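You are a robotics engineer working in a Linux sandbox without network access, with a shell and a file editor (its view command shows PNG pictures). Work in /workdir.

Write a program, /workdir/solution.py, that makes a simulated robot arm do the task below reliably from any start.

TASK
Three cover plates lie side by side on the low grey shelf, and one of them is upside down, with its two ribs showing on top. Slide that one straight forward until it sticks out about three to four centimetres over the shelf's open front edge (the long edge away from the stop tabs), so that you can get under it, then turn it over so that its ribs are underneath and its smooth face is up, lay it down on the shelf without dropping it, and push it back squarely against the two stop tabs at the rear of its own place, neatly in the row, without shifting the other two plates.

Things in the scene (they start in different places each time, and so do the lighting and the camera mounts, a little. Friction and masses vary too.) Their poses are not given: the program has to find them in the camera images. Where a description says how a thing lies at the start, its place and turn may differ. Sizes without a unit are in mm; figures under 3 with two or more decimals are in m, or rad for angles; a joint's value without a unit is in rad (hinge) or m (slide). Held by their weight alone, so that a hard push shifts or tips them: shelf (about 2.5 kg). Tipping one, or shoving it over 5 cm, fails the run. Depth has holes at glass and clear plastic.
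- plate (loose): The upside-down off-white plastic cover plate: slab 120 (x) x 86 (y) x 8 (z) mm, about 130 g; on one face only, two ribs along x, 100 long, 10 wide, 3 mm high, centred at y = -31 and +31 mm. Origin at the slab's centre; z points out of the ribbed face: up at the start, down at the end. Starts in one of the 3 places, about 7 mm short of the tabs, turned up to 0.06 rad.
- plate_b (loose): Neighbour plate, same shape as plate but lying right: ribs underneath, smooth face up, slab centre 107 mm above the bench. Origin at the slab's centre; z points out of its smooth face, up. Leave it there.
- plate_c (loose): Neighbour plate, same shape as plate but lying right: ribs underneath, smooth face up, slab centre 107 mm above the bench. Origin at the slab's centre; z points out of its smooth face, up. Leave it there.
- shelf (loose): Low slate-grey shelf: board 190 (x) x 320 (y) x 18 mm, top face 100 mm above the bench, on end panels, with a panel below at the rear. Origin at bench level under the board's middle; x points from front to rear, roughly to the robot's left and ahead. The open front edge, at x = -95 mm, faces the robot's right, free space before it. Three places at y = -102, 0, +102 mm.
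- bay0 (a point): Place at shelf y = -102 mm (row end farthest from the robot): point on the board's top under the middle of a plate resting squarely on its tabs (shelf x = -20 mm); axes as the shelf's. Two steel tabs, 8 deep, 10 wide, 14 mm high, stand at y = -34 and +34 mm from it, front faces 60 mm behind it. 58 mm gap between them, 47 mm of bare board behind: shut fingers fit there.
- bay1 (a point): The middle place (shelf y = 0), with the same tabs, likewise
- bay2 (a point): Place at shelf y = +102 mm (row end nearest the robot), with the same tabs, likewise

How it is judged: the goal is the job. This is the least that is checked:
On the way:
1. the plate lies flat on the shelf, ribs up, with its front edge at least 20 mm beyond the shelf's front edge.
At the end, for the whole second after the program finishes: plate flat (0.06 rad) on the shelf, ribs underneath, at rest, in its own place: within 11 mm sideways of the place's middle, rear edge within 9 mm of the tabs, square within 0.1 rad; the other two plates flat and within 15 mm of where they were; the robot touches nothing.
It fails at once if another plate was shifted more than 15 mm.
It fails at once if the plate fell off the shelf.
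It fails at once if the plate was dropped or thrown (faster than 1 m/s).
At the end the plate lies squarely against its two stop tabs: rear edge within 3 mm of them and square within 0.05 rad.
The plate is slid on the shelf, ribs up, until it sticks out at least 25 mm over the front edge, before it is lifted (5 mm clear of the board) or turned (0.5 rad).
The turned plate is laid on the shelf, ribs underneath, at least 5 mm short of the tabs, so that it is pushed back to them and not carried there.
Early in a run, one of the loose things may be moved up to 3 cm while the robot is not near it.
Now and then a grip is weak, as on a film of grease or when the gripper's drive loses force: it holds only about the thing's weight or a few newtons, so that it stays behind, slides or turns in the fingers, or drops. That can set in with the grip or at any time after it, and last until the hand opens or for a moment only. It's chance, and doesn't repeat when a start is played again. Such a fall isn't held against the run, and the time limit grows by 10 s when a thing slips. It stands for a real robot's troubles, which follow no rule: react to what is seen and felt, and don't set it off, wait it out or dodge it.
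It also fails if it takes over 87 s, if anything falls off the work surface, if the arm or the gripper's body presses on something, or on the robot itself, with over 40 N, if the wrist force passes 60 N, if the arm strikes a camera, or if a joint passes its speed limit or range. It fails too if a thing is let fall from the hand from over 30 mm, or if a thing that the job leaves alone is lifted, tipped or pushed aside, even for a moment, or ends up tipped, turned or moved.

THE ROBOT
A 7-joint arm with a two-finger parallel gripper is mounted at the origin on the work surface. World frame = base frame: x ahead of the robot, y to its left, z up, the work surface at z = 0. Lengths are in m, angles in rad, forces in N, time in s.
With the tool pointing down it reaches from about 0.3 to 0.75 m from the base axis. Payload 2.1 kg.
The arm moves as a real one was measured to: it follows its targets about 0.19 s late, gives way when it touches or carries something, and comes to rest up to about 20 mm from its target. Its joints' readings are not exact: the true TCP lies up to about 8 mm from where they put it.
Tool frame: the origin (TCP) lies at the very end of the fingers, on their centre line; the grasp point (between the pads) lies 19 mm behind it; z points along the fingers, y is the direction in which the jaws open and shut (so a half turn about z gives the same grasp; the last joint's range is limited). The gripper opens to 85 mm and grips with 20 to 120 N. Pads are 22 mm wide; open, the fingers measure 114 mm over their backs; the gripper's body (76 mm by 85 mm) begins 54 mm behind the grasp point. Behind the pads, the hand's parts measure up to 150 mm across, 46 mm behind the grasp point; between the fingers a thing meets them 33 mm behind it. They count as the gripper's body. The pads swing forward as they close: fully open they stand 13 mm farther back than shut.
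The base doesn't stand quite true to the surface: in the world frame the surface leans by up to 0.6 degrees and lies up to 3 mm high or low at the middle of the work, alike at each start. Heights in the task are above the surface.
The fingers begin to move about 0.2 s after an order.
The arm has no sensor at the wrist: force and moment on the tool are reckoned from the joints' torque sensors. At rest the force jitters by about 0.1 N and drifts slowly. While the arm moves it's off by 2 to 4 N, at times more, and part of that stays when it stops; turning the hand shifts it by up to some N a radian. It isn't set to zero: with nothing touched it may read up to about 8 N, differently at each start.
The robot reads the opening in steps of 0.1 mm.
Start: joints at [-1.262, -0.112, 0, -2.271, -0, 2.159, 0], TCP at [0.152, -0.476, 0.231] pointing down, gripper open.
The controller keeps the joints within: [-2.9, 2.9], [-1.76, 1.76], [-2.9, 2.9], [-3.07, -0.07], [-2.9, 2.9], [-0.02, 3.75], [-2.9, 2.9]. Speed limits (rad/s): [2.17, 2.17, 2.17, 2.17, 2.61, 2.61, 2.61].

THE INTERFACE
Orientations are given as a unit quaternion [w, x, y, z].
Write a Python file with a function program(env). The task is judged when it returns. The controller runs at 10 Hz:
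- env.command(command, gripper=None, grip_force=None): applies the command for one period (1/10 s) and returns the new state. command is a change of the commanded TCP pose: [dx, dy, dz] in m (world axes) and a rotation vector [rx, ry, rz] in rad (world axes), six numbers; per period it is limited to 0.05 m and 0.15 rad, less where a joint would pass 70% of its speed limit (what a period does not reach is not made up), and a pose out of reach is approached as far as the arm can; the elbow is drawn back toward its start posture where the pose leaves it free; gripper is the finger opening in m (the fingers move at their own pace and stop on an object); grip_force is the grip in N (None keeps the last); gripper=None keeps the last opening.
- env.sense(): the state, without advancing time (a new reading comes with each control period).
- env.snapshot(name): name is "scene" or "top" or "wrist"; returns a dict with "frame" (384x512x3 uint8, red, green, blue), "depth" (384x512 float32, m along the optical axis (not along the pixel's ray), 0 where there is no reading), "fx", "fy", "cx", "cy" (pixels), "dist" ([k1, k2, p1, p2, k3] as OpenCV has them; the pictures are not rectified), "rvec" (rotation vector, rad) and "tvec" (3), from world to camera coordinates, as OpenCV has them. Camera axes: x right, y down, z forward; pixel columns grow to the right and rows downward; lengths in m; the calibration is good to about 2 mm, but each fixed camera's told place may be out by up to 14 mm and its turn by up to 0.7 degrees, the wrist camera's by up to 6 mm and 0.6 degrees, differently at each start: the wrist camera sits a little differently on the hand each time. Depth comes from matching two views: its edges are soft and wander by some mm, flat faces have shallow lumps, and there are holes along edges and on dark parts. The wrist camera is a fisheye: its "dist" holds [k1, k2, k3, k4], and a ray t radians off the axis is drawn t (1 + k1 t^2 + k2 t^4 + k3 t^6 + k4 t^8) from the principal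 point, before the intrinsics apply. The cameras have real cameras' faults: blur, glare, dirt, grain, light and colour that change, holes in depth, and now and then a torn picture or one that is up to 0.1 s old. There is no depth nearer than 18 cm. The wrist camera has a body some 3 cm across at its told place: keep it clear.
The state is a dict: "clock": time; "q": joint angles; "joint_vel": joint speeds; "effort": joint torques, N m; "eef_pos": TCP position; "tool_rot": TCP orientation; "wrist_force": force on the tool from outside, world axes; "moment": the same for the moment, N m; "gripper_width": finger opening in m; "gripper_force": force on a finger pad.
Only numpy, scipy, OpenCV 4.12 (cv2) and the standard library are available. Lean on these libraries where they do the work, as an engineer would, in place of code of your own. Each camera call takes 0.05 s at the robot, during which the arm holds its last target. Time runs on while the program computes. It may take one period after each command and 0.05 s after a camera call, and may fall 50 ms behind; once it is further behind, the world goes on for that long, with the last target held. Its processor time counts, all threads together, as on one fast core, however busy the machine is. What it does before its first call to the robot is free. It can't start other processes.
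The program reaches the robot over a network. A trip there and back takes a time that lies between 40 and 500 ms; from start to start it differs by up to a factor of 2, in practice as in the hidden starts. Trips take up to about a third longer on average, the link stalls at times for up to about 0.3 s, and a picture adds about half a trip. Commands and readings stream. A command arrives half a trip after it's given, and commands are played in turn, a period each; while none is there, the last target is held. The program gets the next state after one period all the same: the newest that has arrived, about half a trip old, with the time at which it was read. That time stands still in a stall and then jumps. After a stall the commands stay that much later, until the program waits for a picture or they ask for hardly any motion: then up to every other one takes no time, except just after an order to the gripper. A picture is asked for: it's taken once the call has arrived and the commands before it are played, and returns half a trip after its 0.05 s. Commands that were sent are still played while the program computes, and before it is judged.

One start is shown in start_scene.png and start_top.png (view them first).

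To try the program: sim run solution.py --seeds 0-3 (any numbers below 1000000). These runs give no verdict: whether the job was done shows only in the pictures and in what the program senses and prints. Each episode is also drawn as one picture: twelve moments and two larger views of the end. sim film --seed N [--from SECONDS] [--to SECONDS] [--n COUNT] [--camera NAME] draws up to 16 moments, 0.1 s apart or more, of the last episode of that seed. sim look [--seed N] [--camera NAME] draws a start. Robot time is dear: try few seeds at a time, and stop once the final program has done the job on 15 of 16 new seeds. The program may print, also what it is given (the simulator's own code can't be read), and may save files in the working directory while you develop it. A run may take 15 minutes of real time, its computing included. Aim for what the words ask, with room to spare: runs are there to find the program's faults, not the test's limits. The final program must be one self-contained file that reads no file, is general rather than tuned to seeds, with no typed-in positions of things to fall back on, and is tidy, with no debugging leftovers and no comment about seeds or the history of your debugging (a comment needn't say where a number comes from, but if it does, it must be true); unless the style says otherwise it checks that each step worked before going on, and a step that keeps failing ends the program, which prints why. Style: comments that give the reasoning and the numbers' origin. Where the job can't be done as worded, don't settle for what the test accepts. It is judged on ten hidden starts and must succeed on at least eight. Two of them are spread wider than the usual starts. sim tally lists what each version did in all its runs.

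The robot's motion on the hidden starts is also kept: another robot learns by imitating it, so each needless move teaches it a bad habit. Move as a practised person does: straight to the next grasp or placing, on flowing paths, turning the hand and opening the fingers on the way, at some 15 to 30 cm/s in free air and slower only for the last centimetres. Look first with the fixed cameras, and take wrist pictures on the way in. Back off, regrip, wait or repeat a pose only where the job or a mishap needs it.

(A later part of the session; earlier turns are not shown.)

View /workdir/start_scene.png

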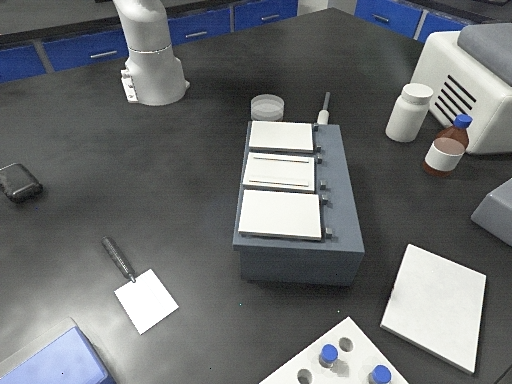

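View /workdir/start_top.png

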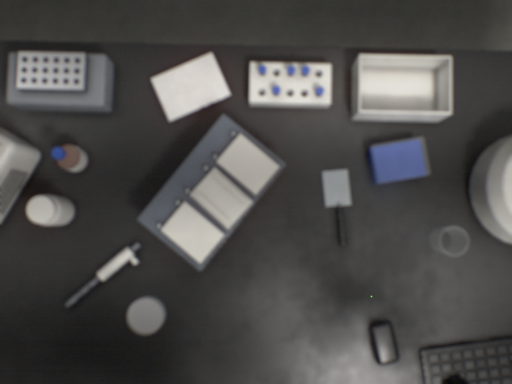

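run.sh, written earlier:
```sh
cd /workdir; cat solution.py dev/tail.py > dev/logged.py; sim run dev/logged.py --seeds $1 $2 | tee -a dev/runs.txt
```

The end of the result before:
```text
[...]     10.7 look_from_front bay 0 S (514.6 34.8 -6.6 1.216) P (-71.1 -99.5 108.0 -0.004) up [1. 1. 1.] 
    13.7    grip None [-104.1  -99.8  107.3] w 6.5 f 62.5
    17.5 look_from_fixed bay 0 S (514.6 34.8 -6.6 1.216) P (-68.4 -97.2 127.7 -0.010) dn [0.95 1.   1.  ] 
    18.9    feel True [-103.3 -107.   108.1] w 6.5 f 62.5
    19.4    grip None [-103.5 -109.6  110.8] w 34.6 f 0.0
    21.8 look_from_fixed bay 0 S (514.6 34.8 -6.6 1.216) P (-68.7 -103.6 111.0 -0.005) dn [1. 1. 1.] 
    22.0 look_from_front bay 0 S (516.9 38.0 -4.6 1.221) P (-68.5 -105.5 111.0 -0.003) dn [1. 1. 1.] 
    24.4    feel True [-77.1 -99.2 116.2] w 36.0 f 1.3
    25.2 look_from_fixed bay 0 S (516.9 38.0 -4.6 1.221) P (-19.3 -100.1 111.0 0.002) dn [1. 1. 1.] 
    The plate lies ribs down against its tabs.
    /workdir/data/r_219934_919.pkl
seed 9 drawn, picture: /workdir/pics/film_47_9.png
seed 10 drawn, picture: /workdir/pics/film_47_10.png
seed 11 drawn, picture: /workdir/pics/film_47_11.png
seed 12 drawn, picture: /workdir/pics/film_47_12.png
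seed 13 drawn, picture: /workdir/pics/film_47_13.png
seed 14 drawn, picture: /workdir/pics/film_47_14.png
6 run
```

```bash
cd /workdir; cat solution.py
```

```bash
cd /workdir; cat dev/run.sh dev/tail.py dev/t.py dev/kin.py; cat dev/fake.py; ls pics | tail -20; sim tally
```

```text
"""Turn the upside-down cover plate over and push it home against its tabs.

1. The fixed cameras find the shelf and the plate whose ribs show.
2. Shut fingers, pointing down, slide that plate out over the front edge.
3. The hand, now level, pinches the overhang between the ribs, rolls half a turn
   about the plate's long axis just above the board, and lays the plate down.
4. With the jaws side by side, the two fingertips push it back to the tabs.

The plate is looked at after every step, and what is seen picks the next step,
so a slip simply leads to the step that mends it.  Units are m, rad, N and s.
"""
import cv2
import numpy as np
from numpy.linalg import inv, norm
from scipy.spatial.transform import Rotation

cv2.setNumThreads(1)    # all threads' time is charged to the robot's clock

# Sizes from the task text, in the shelf's frame (x from front to rear).
BOARD_Z = 0.100
BOARD_HALF = np.array([0.095, 0.160])
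PLATE_HALF = np.array([0.060, 0.043])
SLAB, RIB = 0.008, 0.003
BAY_X, BAY_Y = -0.020, (-0.102, 0.0, 0.102)
FRONT_X = -BOARD_HALF[0]
TAB_X = BAY_X + PLATE_HALF[0]
START_GAP = 0.007                       # how far short of the tabs the plate starts
FACE_RIBS_UP = BOARD_Z + SLAB           # height of the slab's upper face
FACE_RIBS_DOWN = BOARD_Z + RIB + SLAB
PAD_HALF_WIDTH = 0.011
TIP_THICKNESS = 0.0065                  # of one fingertip, measured in wrist pictures

OVERHANG = 0.036        # within the 3 to 4 cm asked for; the plate would tip at 60 mm
LEAST_OVERHANG = 0.029
EDGE_CLEARANCE = 0.008  # between the lower fingertip and the board's edge while gripping
OPENING = 0.036         # leaves 14 mm on either side of the slab
GRIP_FORCE = 60.0       # the cantilevered plate needs about 5 N; the rest is reserve
TURN_CLEARANCE = 0.015  # under the plate's lowest edge: a slip lands it in its own place

PERIOD = 0.1
FAST, NEAR, SLOW, TOUCH = 0.28, 0.15, 0.06, 0.018    # hand speeds
DOWN = np.pi / 2        # the hand's pitch when it points at the bench


class Failure(Exception):
    """A step that keeps failing, or a state that cannot be mended."""


# ---------------------------------------------------------------- poses

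def pose(position=(0, 0, 0), rotvec=(0, 0, 0)):
    T = np.eye(4)
    T[:3, :3] = cv2.Rodrigues(np.array(rotvec, float))[0]
    T[:3, 3] = position
    return T


def flat(x, y, z, yaw=0.0):
    return pose((x, y, z), (0, 0, yaw))


def apply(T, points):
    return np.asarray(points) @ T[:3, :3].T + T[:3, 3]


def yaw_of(T):
    return np.arctan2(T[1, 0], T[0, 0])


def difference(A, B):
    """The shift and rotation vector, in world axes, that take pose B to pose A."""
    return np.r_[A[:3, 3] - B[:3, 3], Rotation.from_matrix(A[:3, :3] @ B[:3, :3].T).as_rotvec()]


def displaced(T, change):
    moved = pose(rotvec=change[3:]) @ T
    moved[:3, 3] = T[:3, 3] + change[:3]
    return moved


def hand_pose(h):
    """Tool pose for h = (x, y, z, yaw, pitch, roll).

    With all angles 0 the fingers point along +x, one above the other, and the wrist
    camera is on the +y side.  Pitch tips them down; a roll of pi/2 puts the camera on top.
    Paths are drawn in these numbers, which keeps half turns unambiguous.
    """
    T = pose(h[:3])
    T[:3, :3] = Rotation.from_euler("ZYX", h[3:]).as_matrix() @ [[0, 0, 1], [-1, 0, 0], [0, -1, 0]]
    return T


# ---------------------------------------------------------------- seeing

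class Picture:
    """One snapshot with its camera model; `view` maps world to camera coordinates."""

    def __init__(self, shot, fisheye=False):
        self.fisheye = fisheye
        self.K = np.array([[shot["fx"], 0, shot["cx"]], [0, shot["fy"], shot["cy"]], [0, 0, 1.0]])
        self.dist = np.array(shot["dist"], float)
        self.view = pose(np.ravel(shot["tvec"]), np.ravel(shot["rvec"]))
        self.depth = shot["depth"]
        grey = cv2.cvtColor(shot["frame"], cv2.COLOR_RGB2GRAY).astype(np.float32)
        self.grey = cv2.GaussianBlur(grey, (0, 0), 0.7)

    def pixels(self, points):
        """Project world points (by hand: OpenCV's version also builds unneeded Jacobians)."""
        p = apply(self.view, points)
        xy = p[..., :2] / np.maximum(p[..., 2:], 1e-3)
        r = norm(xy, axis=-1, keepdims=True) + 1e-9
        k = self.dist
        if self.fisheye:
            t = np.arctan(r)
            scale = t * np.polyval([k[3], k[2], k[1], k[0], 1], t * t) / r
        else:
            scale = np.polyval([k[4], k[1], k[0], 1], r * r)
        return xy * scale * self.K.diagonal()[:2] + self.K[:2, 2]

    def rays(self, pixels):
        """Camera-frame rays, scaled to unit depth."""
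        pixels = np.array(pixels, float).reshape(-1, 1, 2)
        if self.fisheye:
            xy = cv2.fisheye.undistortPoints(pixels, self.K, self.dist[:4])
        else:
            xy = cv2.undistortPoints(pixels, self.K, self.dist)
        return np.c_[xy[:, 0], np.ones(len(xy))]

    def cloud(self, step):
        """World points of every step-th pixel that has a depth."""
        v, u = np.array(np.nonzero(self.depth[::step, ::step] > 0)) * step
        if len(u) == 0:
            return np.zeros((0, 3))
        return apply(inv(self.view), self.rays(np.c_[u, v]) * self.depth[v, u, None])

    def sample(self, pixels, image=None):
        """Grey levels (or those of `image`) at pixels; NaN where nothing can be seen."""
        return cv2.remap(self.grey if image is None else image, pixels.astype(np.float32), None,
                         cv2.INTER_LINEAR, borderValue=np.nan)

    def plan(self, frame, half, cell, solid=False):
        """The picture laid onto the xy plane of `frame` (rows along x, columns along y).

        With `solid` it is drawn from depth: bright where something lies in that plane,
        dark where the camera looks through to the bench.
        """
        x, y = (np.arange(-round(h / cell), round(h / cell) + 1) * cell for h in half)
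        points = apply(frame, np.stack(np.broadcast_arrays(x[:, None], y[None, :], 0.0), -1))
        if not solid:
            return self.sample(self.pixels(points))
        depth = self.sample(self.pixels(points), np.where(self.depth > 0, self.depth, np.nan).astype(np.float32))
        beyond = depth - apply(self.view, points)[..., 2]
        return np.where(np.isnan(depth), 60, 120 * (beyond < 0.02)).astype(np.float32)

    def blank_gripper(self, tool, opening):
        """Hide the gripper's own silhouette (traced from wrist pictures, with a margin)."""
        finger = opening / 2 + 0.017
        side = [(finger, 0.005), (finger + 0.002, -0.032), (finger + 0.035, -0.052), (0.085, -0.080), (0.085, -0.130)]
        outline = [(-0.013, y, z) for y, z in side] + [(-0.013, -y, z) for y, z in side[::-1]]
        cv2.fillPoly(self.grey, [self.pixels(apply(tool, outline)).astype(np.int32)], np.nan)


def rectangle(half, count):
    """Points along a rectangle's four sides, short of the corners, and their outward normals."""
    s, one, zero = np.linspace(-0.88, 0.88, count), np.ones(count), np.zeros(count)
    points = np.vstack([np.c_[one, s], np.c_[-one, s], np.c_[s, one], np.c_[s, -one]]) * half
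    normals = np.vstack([np.c_[one, zero], np.c_[-one, zero], np.c_[zero, one], np.c_[zero, -one]])
    return np.c_[points, np.zeros(4 * count)], np.c_[normals, np.zeros(4 * count)]


PLATE_OUTLINE, BOARD_OUTLINE = rectangle(PLATE_HALF, 14), rectangle(BOARD_HALF, 20)


def find_board(pic):
    """Rough shelf pose from depth: the patch of the board's size at the board's height."""
    cell, span = 0.005, 1.0
    points = pic.cloud(2)
    points = points[(np.abs(points[:, 2] - FACE_RIBS_UP) < 0.035) & (np.abs(points[:, :2]).max(1) < span)]
    i, j = ((points[:, :2] + span) / cell).astype(int).T
    grid = np.zeros((401, 401), np.uint8)
    grid[i, j] = 1
    grid = cv2.morphologyEx(grid, cv2.MORPH_CLOSE, np.ones((3, 3)))
    grid = cv2.morphologyEx(grid, cv2.MORPH_OPEN, cv2.getStructuringElement(cv2.MORPH_ELLIPSE, (7, 7)))
    count, labels = cv2.connectedComponents(grid)
    best, best_error = None, 0.07
    for label in range(1, count):
        part = points[labels[i, j] == label]
        if len(part) < 300:
            continue
        centre, size, angle = cv2.minAreaRect(part[:, :2].astype(np.float32))
        error = np.abs(np.sort(size) - 2 * BOARD_HALF).sum()
        if error < best_error:
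            yaw = np.radians(angle) + (np.pi / 2 if size[0] > size[1] else 0)
            if np.cos(yaw - np.pi / 4) < 0:     # the shelf's x points left and ahead
                yaw -= np.pi
            best, best_error = flat(*centre, np.median(part[:, 2]) - FACE_RIBS_UP, yaw), error
    return best


def level(cloud, shelf, faces):
    """Correct the shelf's height and tilt from the depth of `faces` and the bare rear strip."""
    p = apply(inv(shelf), cloud)
    height = np.where((np.abs(p[:, 0] - 0.072) < 0.01) & (np.abs(p[:, 1]) < 0.14), p[:, 2] - BOARD_Z, np.inf)
    for face in faces:
        inside = (np.abs(p[:, :2] - face[:2, 3]) < PLATE_HALF - 0.018).all(1)
        height[inside] = p[inside, 2] - face[2, 3]
    use = np.abs(height) < 0.03
    if use.sum() < 40:                          # too close for the wrist camera's depth
        return shelf
    A, height = np.c_[p[use, :2], np.ones(use.sum())], height[use]
    plane = np.array([0, 0, np.median(height)])
    for _ in range(3):
        w = 1 / (1 + ((A @ plane - height) / 0.002) ** 2)
        # The ridge term keeps lumps in a small patch from passing as tilt.
        plane = np.linalg.solve(A.T @ (A * w[:, None]) + np.diag([0.2, 0.2, 0]), A.T @ (w * height))
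    return shelf @ pose((0, 0, BOARD_Z + plane[2]), (plane[1], -plane[0], 0)) @ flat(0, 0, -BOARD_Z)


def search(pic, frame, boxes, reach, turns, cell):
    """Try shifts and turns of `frame` in its plane; return it where its rectangles fit best.

    boxes lists (centre, half size, solid).  A side scores the root of its mean contrast,
    so that four fair sides beat one strong one, times the brightness just inside it, so
    that the grey board's edge does not pass for a white plate's.  Where a plate's side
    face shows, the light may put the contrast at its upper or its lower edge: both count.
    """
    half = np.max([np.abs(c[:2]) + size for c, size, _ in boxes], 0) + reach
    half = half + np.abs(turns).max() * half[::-1] + 4 * cell + 0.03
    plans = {key: pic.plan(frame @ flat(0, 0, key[0]), half, cell, key[1])
             for key in {(c[2], solid) for c, _, solid in boxes}}
    whites = {key: max(np.percentile(np.nan_to_num(plan), 92), 1) for key, plan in plans.items()}
    mid = np.round(half / cell).astype(int)
    rx, ry = np.round(np.array(reach) / cell).astype(int)
    eye = apply(inv(pic.view @ frame), (0, 0, 0))

    def around(image, at):
        return image[at[0] - rx:at[0] + rx + 1, at[1] - ry:at[1] + ry + 1]

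    best = (-np.inf,)
    for turn in turns:
        M = cv2.getRotationMatrix2D((float(mid[1]), float(mid[0])), -np.degrees(turn), 1)
        turned = {key: cv2.warpAffine(plan, M, plan.shape[::-1], borderValue=np.nan) for key, plan in plans.items()}
        # A slight pull toward the first guess decides where the picture does not.
        score = -20 * cell * np.hypot(*np.mgrid[-rx:rx + 1, -ry:ry + 1]) - abs(turn)
        for centre, size, solid in boxes:
            plan = turned[centre[2], solid]
            light = np.minimum(np.nan_to_num(plan / whites[centre[2], solid], nan=1), 1)
            n = np.round(size / cell).astype(int)
            at = mid + np.round(np.array(centre[:2]) / cell).astype(int)
            to_eye = eye - centre
            for axis, across in enumerate(np.eye(2, dtype=int)):
                strip = (2 * n[1] - 3, 3) if axis == 0 else (3, 2 * n[0] - 3)
                slope = np.nan_to_num(cv2.Sobel(plan, -1, axis, 1 - axis, scale=1 / 8))
                slope, inside = cv2.blur(np.clip(slope, -25, 25), strip), cv2.blur(light, strip)
                for sign in (-1, 1):
                    skirt = min(SLAB * (sign * to_eye[axis] - size[axis]) / to_eye[2], 0.03)
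                    lines = {0} if solid or skirt < 0 else {0, round(skirt / cell)}
                    contrast = sum(np.maximum(-sign * around(slope, at + sign * across * (n + line)), 0) for line in lines)
                    score = score + np.sqrt(contrast) * around(inside, at + sign * across * (n - 3))
        i, j = np.unravel_index(score.argmax(), score.shape)
        if score[i, j] > best[0]:
            best = (score[i, j], turn, (i - rx) * cell, (j - ry) * cell)
    return frame @ flat(0, 0, 0, best[1]) @ flat(best[2], best[3], 0)


def find_plate(pic, face, reach, turn):
    """The pose of a plate's upper face, looked for around `face`."""
    steps = round(turn / 0.035)
    return search(pic, face, [((0, 0, 0), PLATE_HALF, False)], reach, np.arange(-steps, steps + 1) * 0.035, 0.0015)


def edges(pic, frame, shape, reach):
    """Look across a projected outline for its edge: (pixels, image normals, clearness, trust).

    A plate is brighter than what surrounds it; the board may be either.
    The clearness is NaN where the outline is hidden.
    """
    points, normals = shape
    along = np.cross(normals, (0, 0, 1))
    uv, out, side, below = pic.pixels(apply(frame, [points, points + 1e-3 * normals, points + 1e-3 * along,
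                                                    points - (0, 0, SLAB)]))
    tangent = (side - uv) / (norm(side - uv, axis=1, keepdims=True) + 1e-9)
    normal = tangent[:, ::-1] * (1, -1)
    normal *= np.sign(((out - uv) * normal).sum(1))[:, None]
    steps = np.arange(-reach - 1, reach + 1.01, 0.25)

    def darkening(start):
        profile = np.mean([pic.sample((start + k * tangent)[:, None] + steps[:, None] * normal[:, None])
                           for k in range(-2, 3)], 0)
        return profile[:, :-6] - profile[:, 6:]

    # A clear edge is some 30 grey levels on a plate and 12 on the board.
    if shape is PLATE_OUTLINE:
        skirt = ((below - uv) * normal).sum(1, keepdims=True)
        lower = np.maximum(darkening(uv + skirt * normal), 0)
        drop = (darkening(uv) + np.where(skirt > 0, 0.8 * lower, 0)) / 30
        # A narrow side face may pass for the top or for the ground: trust that side less.
        trust = np.where((skirt[:, 0] > 1.5) & (skirt[:, 0] < 6), 0.25, 1)
    else:
        drop, trust = np.abs(darkening(uv)) / 12, np.ones(len(uv))
    k = drop.argmax(1)
    weight = np.clip(drop.max(1), 0, 1) * ((k > 0) & (k < drop.shape[1] - 1))
    return uv + steps[3:-3][k, None] * normal, normal, weight, trust


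def fit(pic, model, sigma):
    """Robust Gauss-Newton fit of outlines to the picture's edges.

    model(x) lists (frame, outline); x starts at 0 with prior spread `sigma`.  One more
    unknown takes up how much glare widens white things.  Returns the frames and, for each,
    the share of its visible outline that lies on an edge.
    """
    sigma = np.r_[sigma, 0.5]
    x = np.zeros(len(sigma))
    for reach in (5, 3, 2, 2):                  # pixels
< truncated lines 316-586 >
...  return FRONT_X - (x - PLATE_HALF[0] * np.cos(yaw))

    def at(self, x, y, z, pitch=0.0, roll=0.0, yaw=0.0):
        """A hand pose given in the shelf's frame."""
        return np.r_[apply(self.shelf, (x, y, z)), yaw_of(self.shelf) + yaw, self.slope + pitch, roll]

    @property
    def hand(self):
        """The hand's goal position in the shelf's frame."""
        return apply(inv(self.shelf), self.arm.goal[:3])

    def anchor(self, shelf, x):
        """Adopt a measured shelf pose, set level about the point where the hand will work."""
        self.slope = np.clip(-shelf[2, 0], -0.025, 0.025)
        point = np.array([x, BAY_Y[self.bay], BOARD_Z])
        self.shelf = flat(*apply(shelf, point), yaw_of(shelf)) @ flat(*-point)

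    # ------------------------------------------------------------ looking

    def first_look(self):
        """Find the shelf, and weigh both fixed cameras' evidence for which plate is ribs up."""
        evidence = np.zeros(3)
        for _ in range(4):
            top, scene = self.arm.picture("top"), self.arm.picture("scene")
            rough = find_board(top)
            rough = find_board(scene) if rough is None else rough
            if rough is None:
                continue
            row = [flat(BAY_X - START_GAP, y, FACE_RIBS_DOWN) for y in BAY_Y]
            for name, pic in (("top", top), ("scene", scene)):
                shelf = self.seen[name] = find_shelf(pic, rough, row, 0.045)    # they disagree by up to 3 cm
                faces = [find_plate(pic, shelf @ face, (0.033, 0.012), 0.1) for face in row]
                # Either picture may be overexposed, so depth votes too: between the ribs the
                # face is 3 mm lower.  Each cue is scaled by about its scatter on smooth plates.
                cloud = pic.cloud(3)
                evidence += [rib_contrast(pic, face) / 0.02 + hollow(cloud, face) / 0.001 for face in faces]
            self.bay = int(np.argmax(evidence))
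            faces[self.bay] = find_plate(scene, faces[self.bay] @ flat(0, 0, -RIB), (0.006, 0.006), 0)
            shelf, self.faces, shares = refine(scene, shelf, [inv(shelf) @ f for f in faces], [LOOSE] * 3)
            if min(shares) > 0.5 and evidence.max() - np.median(evidence) > 1.5:
                self.rib_mark = rib_contrast(scene, shelf @ self.faces[self.bay])
                self.anchor(shelf, 0.0)
                return
        raise Failure("the fixed cameras do not show a shelf with one plate ribs up")

    def wrist_picture(self):
        """A wrist picture with its mount corrected, and the tool's pose when it was taken."""
        pic = self.arm.picture("wrist")
        tool = inv(pic.view) @ self.told_mount
        pic.view = pose(self.mount) @ pic.view
        return pic, tool

    def look_from_above(self):
        """Correct the wrist camera's mount by the fingertips, then locate shelf and plate."""
        for _ in range(3):
            pic, tool = self.wrist_picture()
            error = fingertip_error(pic, tool)
            if error is not None:
                self.mount += error
                pic.view = pose(error) @ pic.view
            pic.blank_gripper(tool, 0.0)
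            # The gripper hides the plates on the far side.  Any of the others, or the
            # shelf, may have been moved by 3 cm since the first look.
            faces = self.faces[self.bay:]
            shelf = find_shelf(pic, self.shelf, faces, 0.05)
            found = [inv(shelf) @ find_plate(pic, shelf @ face, (0.035, 0.02), 0.1) for face in faces]
            moved = [norm(new[:2, 3] - old[:2, 3]) > 0.006 for new, old in zip(found, faces)]
            shelf, faces, shares = refine(pic, shelf, [new if m else old for new, old, m in zip(found, faces, moved)],
                                          [LOOSE if m else SIDEWAYS for m in moved])
            if shares[0] > 0.6:
                self.faces[self.bay:] = faces
                self.anchor(shelf, 0.0)
                return apply(pic.view, tool[:3, 3]), pic.view[:3, :3]
        raise Failure("the wrist camera does not find the plate from above")

    def look_after_slide(self):
        """Measure the plate from the wrist; the hand hides it from the fixed cameras."""
        for _ in range(3):
            pic, tool = self.wrist_picture()
            pic.blank_gripper(tool, 0.0)
            faces = self.faces[self.bay:self.bay + 2]
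            x, y, _ = self.plate
            faces[0] = inv(self.shelf) @ find_plate(pic, self.shelf @ flat(x - 0.02, y, faces[0][2, 3]), (0.045, 0.015), 0.15)
            _, faces, shares = refine(pic, self.shelf, faces, [LOOSE, KNOWN][:len(faces)])
            if shares[0] > 0.6:
                self.faces[self.bay] = faces[0]
                return
        raise Failure("the plate is not to be seen after sliding it")

    def look_from_front(self):
        """Locate the shelf anew: the joints' errors differ once the hand is turned level."""
        for _ in range(3):
            pic, tool = self.wrist_picture()
            pic.blank_gripper(tool, OPENING)
            shelf = find_shelf(pic, self.shelf, self.faces, 0.018)
            shelf, faces, shares = refine(pic, shelf, self.faces, [SIDEWAYS if i == self.bay else FAIR for i in range(3)])
            if shares[self.bay] > 0.5:
                self.faces[self.bay] = faces[self.bay]
                self.anchor(shelf, FRONT_X)
                return
        raise Failure("the wrist camera does not find the plate from the front")

    def look_from_fixed(self, name, height=0.0):
        """Measure the plate against the shelf and its neighbours; `height` if it is held above them.

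        Returns whether it was found, level.
        """
        others = [face for i, face in enumerate(self.faces) if i != self.bay]
        for _ in range(2):
            pic = self.arm.picture(name)
            shelf = find_shelf(pic, self.seen[name], others, 0.035)
            face = find_plate(pic, shelf @ flat(-0.055, BAY_Y[self.bay], FACE_RIBS_DOWN + height), (0.045, 0.03), 0.4)
            ribs_up = self.ribs_up
            # The top camera is too blurred for ribs, and so is the scene camera in bad light:
            # then the grip's having lasted through the turn has to do.
            if name == "scene" and self.rib_mark > 0.07:
                ribs_up = rib_contrast(pic, face) > 0.5 * self.rib_mark
            if ribs_up:
                face = find_plate(pic, face @ flat(0, 0, -RIB), (0.006, 0.006), 0)
            shelf, faces, shares = refine(pic, shelf, [inv(shelf) @ face] + others, [LOOSE, KNOWN, KNOWN])
            if shares[0] > 0.65:
                self.seen[name], self.faces[self.bay], self.ribs_up = shelf, faces[0], ribs_up
                return True
        return False

    # ------------------------------------------------------------ steps

    def slide_out(self):
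        """Reach behind the plate with shut fingers and draw it over the front edge."""
        arm = self.arm
        x, y, _ = self.plate
        # From here the plate is far enough off for depth and shows white behind the fingertips.
        view = self.at(x + 0.01, y + 0.015, BOARD_Z + 0.09, DOWN)
        arm.opening = 0.0
        if arm.goal[4] < 1:     # the hand is level, in front of the shelf
            arm.move((self.at(min(self.hand[0], FRONT_X - 0.07), y, BOARD_Z + 0.07, 0.3), NEAR), (view, FAST))
        else:
            arm.move((view, FAST))
        arm.settle(0.005, 4)
        tip, camera = self.look_from_above()

        x, y, yaw = self.plate
        y -= PLATE_HALF[0] * np.sin(-yaw) / 2   # between the middles of the plate and of its rear edge
        behind = x + PLATE_HALF[0] + TIP_THICKNESS + 0.012
        # Only a touch tells the board's height well enough to catch an 8 mm edge.
        if not arm.feel([(self.at(behind, y, BOARD_Z + 0.04, DOWN), NEAR),
                         (self.at(behind, y, BOARD_Z + 0.012, DOWN), SLOW),
                         (self.at(behind, y, BOARD_Z - 0.014, DOWN), TOUCH)], np.array([0, 0, -1.0]), 0.026):
            raise Failure("the fingers felt no board behind the plate")
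        rise = arm.state["eef_pos"][2] - apply(self.shelf, (behind, y, BOARD_Z))[2]
        if abs(rise) > 0.009:
            arm.move((self.at(behind, y, BOARD_Z + 0.04, DOWN), SLOW))
            return
        # That error is the one the fingertips could not show: the mount's along their ray.
        ray = tip / norm(tip)
        shift = ray * rise / (camera.T @ ray)[2]
        self.mount -= shift
        self.shelf = pose(camera.T @ shift) @ self.shelf

        z = BOARD_Z + 0.0035
        end = FRONT_X - OVERHANG + 2 * PLATE_HALF[0] + TIP_THICKNESS + 0.002
        y = self.hand[1]
        arm.move((self.at(behind - 0.002, y, z + 0.001, DOWN), TOUCH), (self.at(end, y, z, DOWN), SLOW))
        arm.settle(0.002, 4)
        self.look_after_slide()
        if 0.02 < self.overhang < OVERHANG - 0.005:
            arm.move((self.at(self.hand[0] - (OVERHANG - self.overhang), y, z, DOWN), TOUCH))
            arm.settle(0.002, 4)
            self.look_after_slide()

    def grasp(self):
        """Pinch the overhang between the ribs.  Returns whether the slab is between the pads."""
        arm = self.arm
        y, front = self.plate[1], FRONT_X - self.overhang
        hand = self.hand
        legs = []
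        if arm.goal[4] > 1:     # the fingers are still behind the plate
            legs = [(self.at(hand[0] + 0.006, hand[1], BOARD_Z + 0.03, DOWN), NEAR),
                    (self.at(hand[0] - 0.04, hand[1], BOARD_Z + 0.06, DOWN - 0.15), FAST)]
        path = arm.path(legs + [(self.at(front - 0.035, y, BOARD_Z + 0.06, 0.5, self.side), FAST)])
        for goal in path:
            if goal[2] > self.at(0, y, BOARD_Z + 0.04)[2]:
                arm.opening = OPENING
            arm.step(goal)
        arm.settle(0.005, 4)
        self.look_from_front()

        x, y, yaw = self.plate
        # A little high, so that the lower pad meets the plate first: the upper one would tip it.
        z = self.faces[self.bay][2, 3] - SLAB / 2 + 0.003

        def along(distance):
            """On the plate's long axis, this far in from its front edge."""
            s = distance - PLATE_HALF[0]
            return self.at(x + s * np.cos(yaw), y + s * np.sin(yaw), z, 0, self.side, yaw)

        depth = min(self.overhang - EDGE_CLEARANCE - PAD_HALF_WIDTH * abs(yaw), 0.03)
        arm.move((along(-0.016), NEAR), (along(depth), SLOW))
        arm.settle(0.003, 8)
        arm.grip(0.0)
        return self.holding()

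    def holding(self):
        return abs(self.arm.state["gripper_width"] - SLAB) < 0.003

    def turn(self):
        """Lift the plate just clear and, if its ribs are up, roll it over, the camera passing on top."""
        x, y, _ = self.hand
        yaw = self.plate[2]
        z = FACE_RIBS_DOWN - SLAB / 2 + TURN_CLEARANCE
        start = self.side
        self.side = np.pi - start if self.ribs_up else start
        legs = [(self.at(x, y, z, 0, start, yaw), SLOW)]
        for s in np.linspace(0, 1, 13)[1:]:
            roll = start + s * (self.side - start)
            legs.append((self.at(x, y + s * (BAY_Y[self.bay] - y), z + PLATE_HALF[1] * abs(np.sin(roll)) ** 0.6,
                                 0, roll, (1 - s) * yaw), NEAR))
        self.arm.move(*legs)
        self.arm.settle(0.003, 5)
        if self.holding():
            self.ribs_up = False

    def lay_down(self):
        """Square the held plate over its place, lower it until the board carries it, and let go."""
        arm = self.arm
        x, y, z = self.hand
        rest = FACE_RIBS_DOWN - SLAB / 2
        height = apply(inv(self.shelf), arm.state["eef_pos"])[2] - rest
        yaw = 0.0
        if self.holding() and self.look_from_fixed("top", height):
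            # Turn the hand against the plate's yaw, and move it so that the plate is centred.
            px, py, plate_yaw = self.plate
            yaw = -plate_yaw
            y = BAY_Y[self.bay] - apply(flat(0, 0, 0, yaw), (px - x, py - y, 0))[1]
        arm.feel([(self.at(x, y, rest + 0.008, 0, self.side, yaw), SLOW),
                  (self.at(x, y, rest - 0.008, 0, self.side, yaw), TOUCH)], np.array([0, 0, -1.0]), 0.018)
        arm.grip(OPENING)

    def back_off(self):
        """Draw the open fingers off the plate and turn them side by side, ready to push."""
        x, y, z = self.hand
        yaw = self.arm.goal[3] - yaw_of(self.shelf)
        clear = FRONT_X - OVERHANG - 0.018
        self.arm.move((self.at(clear + 0.004, y - (x - clear) * np.tan(yaw), z, 0, self.side, yaw), NEAR),
                      (self.pushing(clear, BAY_Y[self.bay]), NEAR))

    def pushing(self, x, y):
        """The fingertips side by side, their lower edges halfway between board and plate top."""
        return self.at(x, y, BOARD_Z + 0.005 + PAD_HALF_WIDTH, 0, np.pi / 2)

    def push_home(self):
        """Push the plate to the tabs; the two fingertips keep it square on the way."""
        arm = self.arm
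        _, y, yaw = self.plate
        front, middle = FRONT_X - self.overhang, BAY_Y[self.bay]
        home = TAB_X - 2 * PLATE_HALF[0] + 0.002    # the part-open pads stand 2 mm behind the TCP
        # The plate follows the fingertips, so a slightly slanted push also centres it.
        slant = np.clip(middle - (y - PLATE_HALF[0] * yaw), -0.15 * abs(home - front), 0.15 * abs(home - front))
        legs = [(self.pushing(min(front, home - 0.005), middle), SLOW), (self.pushing(home - 0.005, middle + slant), SLOW),
                (self.pushing(home + 0.014, middle + slant), 0.7 * TOUCH)]
        arm.feel(legs, self.shelf[:3, 0], 0.024)
        arm.move((self.pushing(FRONT_X - 0.025, middle + slant), NEAR))

    def is_home(self):
        x, y, yaw = self.plate
        return (not self.ribs_up and TAB_X - x - PLATE_HALF[0] < 0.002 and abs(yaw) < 0.035
                and abs(y - BAY_Y[self.bay]) < 0.008)

    def run(self):
        self.first_look()
        for _ in range(8):
            _, y, yaw = self.plate
            if not self.ribs_up and abs(y - PLATE_HALF[0] * yaw - BAY_Y[self.bay]) < 0.010 and abs(yaw) < 0.12:
                self.push_home()
            elif self.overhang < LEAST_OVERHANG:
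                self.slide_out()
                continue
            else:
                if self.grasp():
                    self.turn()
                    self.lay_down()
                else:
                    self.arm.grip(OPENING)
                self.back_off()
            if not self.look_from_fixed("scene"):
                raise Failure("the plate no longer lies flat on the shelf")
            if self.is_home():
                return
            self.look_from_front()
        raise Failure("the plate is still not in its place after repeated tries")


def program(env):
    try:
        Job(env).run()
        print("The plate lies ribs down against its tabs.")
    except Failure as reason:
        print("Stopped:", reason)
```

```text
cd /workdir; cat solution.py dev/tail.py > dev/logged.py; sim run dev/logged.py --seeds $1 $2 | tee -a dev/runs.txt

import pickle, time, os, copy
_program = program; EXTRA=False
class _Env:
    def __init__(s, env): s.env=env; s.log=[]; s.shots=[]; s.tag=''; s.job=None
    def sense(s): return s.env.sense()
    def command(s,c,g=None,f=None):
        st=s.env.command(c,g,f); a=s.job.arm; s.log.append((s.tag,a.goal.copy(),a.offset.copy(),st,c,g,s.job.shelf)); return st
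    def snapshot(s,n):
        sh=s.env.snapshot(n); j=s.job
        s.shots.append((n,sh,s.env.sense(),s.tag,len(s.log),{k:copy.deepcopy(v) for k,v in vars(j).items() if k!='arm'})); return sh
def _f(T): return '(%.1f %.1f %.1f %.3f)'%(*(T[:3,3]*1000),yaw_of(T))
def program(env):
    e=_Env(env)
    init=Job.__init__
    def ini(s,env): e.job=s; e.tag='init'; init(s,env)
    Job.__init__=ini
    ref=refine; last={}
    def ref2(*a):
        r=ref(*a); last['sh']=np.round(r[2],2); return r
    globals()['refine']=ref2
    def wrap(cls,name):
        fn=getattr(cls,name)
        def w(s,*a,**k):
            old=e.tag; e.tag=name if cls is Job else old+'.'+name
            if name=='push_home' and EXTRA: e.tag='extra'; e.snapshot('wrist'); e.tag=name
            r=fn(s,*a,**k); e.tag=old; j=e.job; st=j.arm.state
            if 'look' in name:
                print('%.1f'%st['clock'],name,'bay',j.bay,'S',_f(j.shelf),'P',_f(j.faces[j.bay]),'up' if j.ribs_up else 'dn',last.get('sh'),np.round(j.mount*1000,1) if name in('look_from_above','look_after_slide') else '')
            elif name in('feel','grip'):
                print('%.1f'%st['clock'],'  ',name,r,np.round(apply(inv(j.shelf),st['eef_pos'])*1000,1),'w %.1f f %.1f'%(st['gripper_width']*1000,st['gripper_force']))
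            return r
        setattr(cls,name,w)
    for n,v in list(vars(Job).items()):
        if callable(v) and not n.startswith('_') and n not in('at','anchor','run','pushing','is_home','holding','wrist_picture'): wrap(Job,n)
    for n in('feel','grip','settle'): wrap(Arm,n)
    name='/workdir/data/r_%d_%d.pkl'%(time.time()%1e6,np.random.default_rng().integers(1000))
    try: _program(e)
    finally:
        print(name); pickle.dump((e.log,e.shots),open(name,'wb'))
np.set_printoptions(suppress=True)
import sys,pickle,glob;sys.path.insert(0,'..')
from solution import *
np.set_printoptions(precision=1,suppress=True,linewidth=220)
def load(n=None):
    fs=sorted(glob.glob('../data/r_*%s*'%(n or '')));return pickle.load(open(fs[-1],'rb'))
def tool_of(s):
    T=pose(s['eef_pos']);T[:3,:3]=Rotation.from_quat(np.roll(s['tool_rot'],-1)).as_matrix();return T
if __name__=='__main__':
  log,shots=load(sys.argv[1] if len(sys.argv)>1 else None)
  t0,t1=(float(a) for a in sys.argv[2:4]) if len(sys.argv)>2 else (0,99)
  for tag,g,off,s,c,op,S in log:
    if not t0<=s['clock']<=t1: continue
    T=tool_of(s);Si=inv(S);R=Si[:3,:3]
    print('%.1f'%s['clock'],tag[-12:],'g',apply(Si,g[:3])*1000,'m',apply(Si,T[:3,3])*1000,'r',np.round(R@difference(T,hand_pose(g))[3:]*1000),'off',R@off[:3]*1000,'F',R@s['wrist_force'],'%.1f %.0f'%(s['gripper_width']*1000,s['gripper_force']))
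  o=[s[1]['frame'][...,::-1] for s in shots[1:]]
  while len(o)%4:o.append(o[0]*0)
  cv2.imwrite('../m.png',np.vstack([np.hstack(o[i:i+4]) for i in range(0,len(o),4)]))
import numpy as np
from scipy.spatial.transform import Rotation as Rot
DH=[(0,.333,0),(0,0,-np.pi/2),(0,.316,np.pi/2),(.0825,0,np.pi/2),(-.0825,.384,-np.pi/2),(0,0,np.pi/2),(.088,0,np.pi/2)]
def frames(q):
    T=np.eye(4);o=[]
    for (a,d,al),t in zip(DH,q):
        ca,sa,c,s=np.cos(al),np.sin(al),np.cos(t),np.sin(t)
        T=T@np.array([[c,-s,0,a],[s*ca,c*ca,-sa,-d*sa],[s*sa,c*sa,ca,d*ca],[0,0,0,1]]);o.append(T)
    return o
def quat(q): return Rot.from_quat([q[1],q[2],q[3],q[0]]).as_matrix()
# crude offline arm: IK with elbow pull, delay, lag and joint dead band
import sys;sys.path.insert(0,'..')
from solution import *
import solution
from kin import frames
np.set_printoptions(precision=2,suppress=True,linewidth=200)
Q0=np.array([-1.262,-.112,0,-2.271,0,2.159,0]);W=np.array([0,.04,.07,.04,.07,.07,0])
def fk(q):
    F=frames(q);T=F[-1].copy();T[:3,3]+=T[:3,2]*.2804
    return T,np.array([np.r_[np.cross(f[:3,2],T[:3,3]-f[:3,3]),f[:3,2]] for f in F]).T
class Env:
    def __init__(s,k=1,d=2):
        s.qc=Q0.copy();s.G=fk(Q0)[0];s.ql=Q0.copy();s.q=Q0.copy();s.h=[Q0]*6;s.t=0;s.v=np.zeros(7);s.k=k;s.d=d;s.log=[];s.G_=[];s.w=np.zeros(7);s.sag=np.random.default_rng(int(k*10+d)).normal(size=7)*[.2,.3,.2,.2,.1,.1,.05];s.sp=0
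    def snapshot(s,n): return dict(fx=1,fy=1,cx=1,cy=1,dist=[0]*4,rvec=[0]*3,tvec=[0]*3,depth=None,frame=np.zeros((9,9,3),np.uint8))
    def sense(s):
        T=fk(s.q)[0];return dict(clock=s.t,q=s.q.copy(),joint_vel=s.v,eef_pos=T[:3,3],tool_rot=np.roll(Rotation.from_matrix(T[:3,:3]).as_quat(),1),wrist_force=np.zeros(3),gripper_width=.008)
    def command(s,c,g=None,f=None):
        s.G=displaced(s.G,c);q=s.qc.copy()
        for k in range(3):
            T,J=fk(q);Ji=np.linalg.pinv(J);q=q+Ji@difference(s.G,T)+((np.eye(7)-Ji@J)@(W*(Q0-q)) if k==0 else 0)
        s.sp=max(s.sp,np.max(abs(q-s.qc)*10/np.array([2.17]*4+[2.61]*3)))
        s.qc=q;s.h=s.h[1:]+[q];H=np.array(s.h);q=s.q.copy()
        tf=s.k*np.array([.97,1.28,.7,1.03,.82,.7,.53]);dl=.2+(s.d-2)*.05;Jf=jacobians(q)[0];Rm=fk(q)[0][:3,:3]
        K=Jf.T@FLANGE_STIFFNESS@Jf+JOINT_STIFFNESS;Dm=Jf.T@np.diag([37]*3+[2]*3)@Jf+np.diag([4,6,5,5,3,2,1.])
        M=Jf[:3].T@Jf[:3]*2.5+np.diag([.5,.7,.4,.4,.15,.15,.1]);A=Dm+M/.025
        bias=np.array([-.3,.278,.437,-.535,-.095,-.369,.041])+4*Jf[2]+Jf[3:].T@np.cross(Rm@[-.13,.078,-.161],[0,0,1])+s.sag
        for m in range(4):
            u=np.array([np.interp(5-(3-m)*.25-dl*10,range(6),H[:,j]) for j in range(7)])
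            tau=K@(u-q)-bias+M@s.w/.025;w=s.w.copy()
            for it in range(12):
                for j in range(7):
                    r=tau[j]-A[j]@w+A[j,j]*w[j];w[j]=(r-min(max(r,-tf[j]),tf[j]))/A[j,j]
            s.w=w;q=q+w*.025
        s.v=(q-s.q)*10;s.q=q;s.t+=.1;s.log.append(q);s.G_.append((s.job.arm.goal[:3].copy(),fk(q)[0][:3,3]));return s.sense()
def run(cx,cy,yaw,bay,k=1,d=2,verbose=False):
    e=Env(k,d);j=Job(e);e.job=j;j.bay=bay;j.shelf=flat(cx,cy,0,np.radians(yaw));j.faces=[flat(-.027,y,.108) for y in BAY_Y];out=[]
    def rep(n):
        er=difference(j.arm.tool,hand_pose(j.arm.goal))*1000;out.append(norm(er[:3]))
        if verbose: print(n,'%.1f'%e.t,er,e.q)
    j.look_from_above=lambda:(rep('B'),(np.array([0,.03,.16]),np.diag([1,-1,-1.])))[1]
    def feel(legs,dr,w):
        for g in j.arm.path(legs):
            j.arm.step(g)
            if (legs[-1][0][:3]-j.arm.state['eef_pos'])@dr<(.008 if w<.02 else .014):break
        j.arm.goal[:3]+=dr*((j.arm.state['eef_pos']-j.arm.goal[:3])@dr);rep('feel');return True
    j.arm.feel=feel
    def c(): rep('C');j.faces[bay]=flat(-.071,BAY_Y[bay],.108)
    j.look_after_slide=c;j.look_from_front=lambda:rep('D');j.look_from_scene=lambda h=0:rep('E');j.arm.grip=lambda o:rep('grip')
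    j.slide_out();j.grasp();j.turn();j.lay_down();j.back_off();rep('F');j.push_home();rep('end')
    g=np.array([a for a,_ in e.G_]);m=np.array([b for _,b in e.G_]);ct=[]
    for i in range(25,len(m)):
        p=np.array([np.interp(np.arange(i-6,i+.1,.1),np.arange(len(g)),c) for c in g.T]).T
        if norm(g[i]-g[i-3])<.024 and m[i,2]<.16: ct.append(norm(p-m[i],axis=1).min()*1000)
    if verbose==2:
        for i in range(25,len(m)): print(i,apply(inv(j.shelf),g[i])*1000,(m[i]-(g[i-3]+g[i-4])/2)@j.shelf[:3,:3]*1000)
    if verbose is None: return np.mean(ct),np.max(ct),np.mean(out[1:-1]),e.t
    q=np.array(e.log);zs=np.array([[f[2,3] for f in frames(a)] for a in q]).min(0)
    print(cx,cy,yaw,bay,'t %.1f sp %.2f'%(e.t,e.sp),'min',q.min(0),'max',q.max(0),'elbow,wrist z',zs[[3,5]],np.array(out).round(0))
film_41_3.png
film_41_6.png
film_41_7.png
film_41_8.png
film_47_10.png
film_47_11.png
film_47_12.png
film_47_13.png
film_47_14.png
film_47_9.png
film_7_1.png
look_1.png
look_2.png
look_3.png
look_4.png
look_5.png
look_6.png
look_7.png
look_8.png
look_9.png
version 1, dev/grab.py: 6 runs, on seeds 0-5; peak wrist force 0 N, highest fall 0 mm, largest shift of a thing to be left alone 0 mm
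version 2, dev/ex1.py: 1 runs, on seeds 1; peak wrist force 9 N, highest fall 0 mm, largest shift of a thing to be left alone 0 mm
version 3, dev/grab.py: 24 runs, on seeds 6-29; peak wrist force 0 N, highest fall 0 mm, largest shift of a thing to be left alone 0 mm
version 4, dev/logged.py: 1 runs, on seeds 1; peak wrist force 14 N, highest fall 0 mm, largest shift of a thing to be left alone 4 mm
version 5, dev/logged.py: 2 runs, on seeds 1-2; peak wrist force 18 N, highest fall 0 mm, largest shift of a thing to be left alone 2 mm
version 6, dev/logged.py: 3 runs, on seeds 3-5; peak wrist force 13 N, highest fall 0 mm, largest shift of a thing to be left alone 1 mm
version 7, dev/logged.py: 4 runs, on seeds 3,6-8; peak wrist force 10 N, highest fall 0 mm, largest shift of a thing to be left alone 42 mm
version 8, dev/logged.py: 6 runs, on seeds 9-14; peak wrist force 42 N, highest fall 0 mm, largest shift of a thing to be left alone 20 mm
The program as it stands hasn't run.
```

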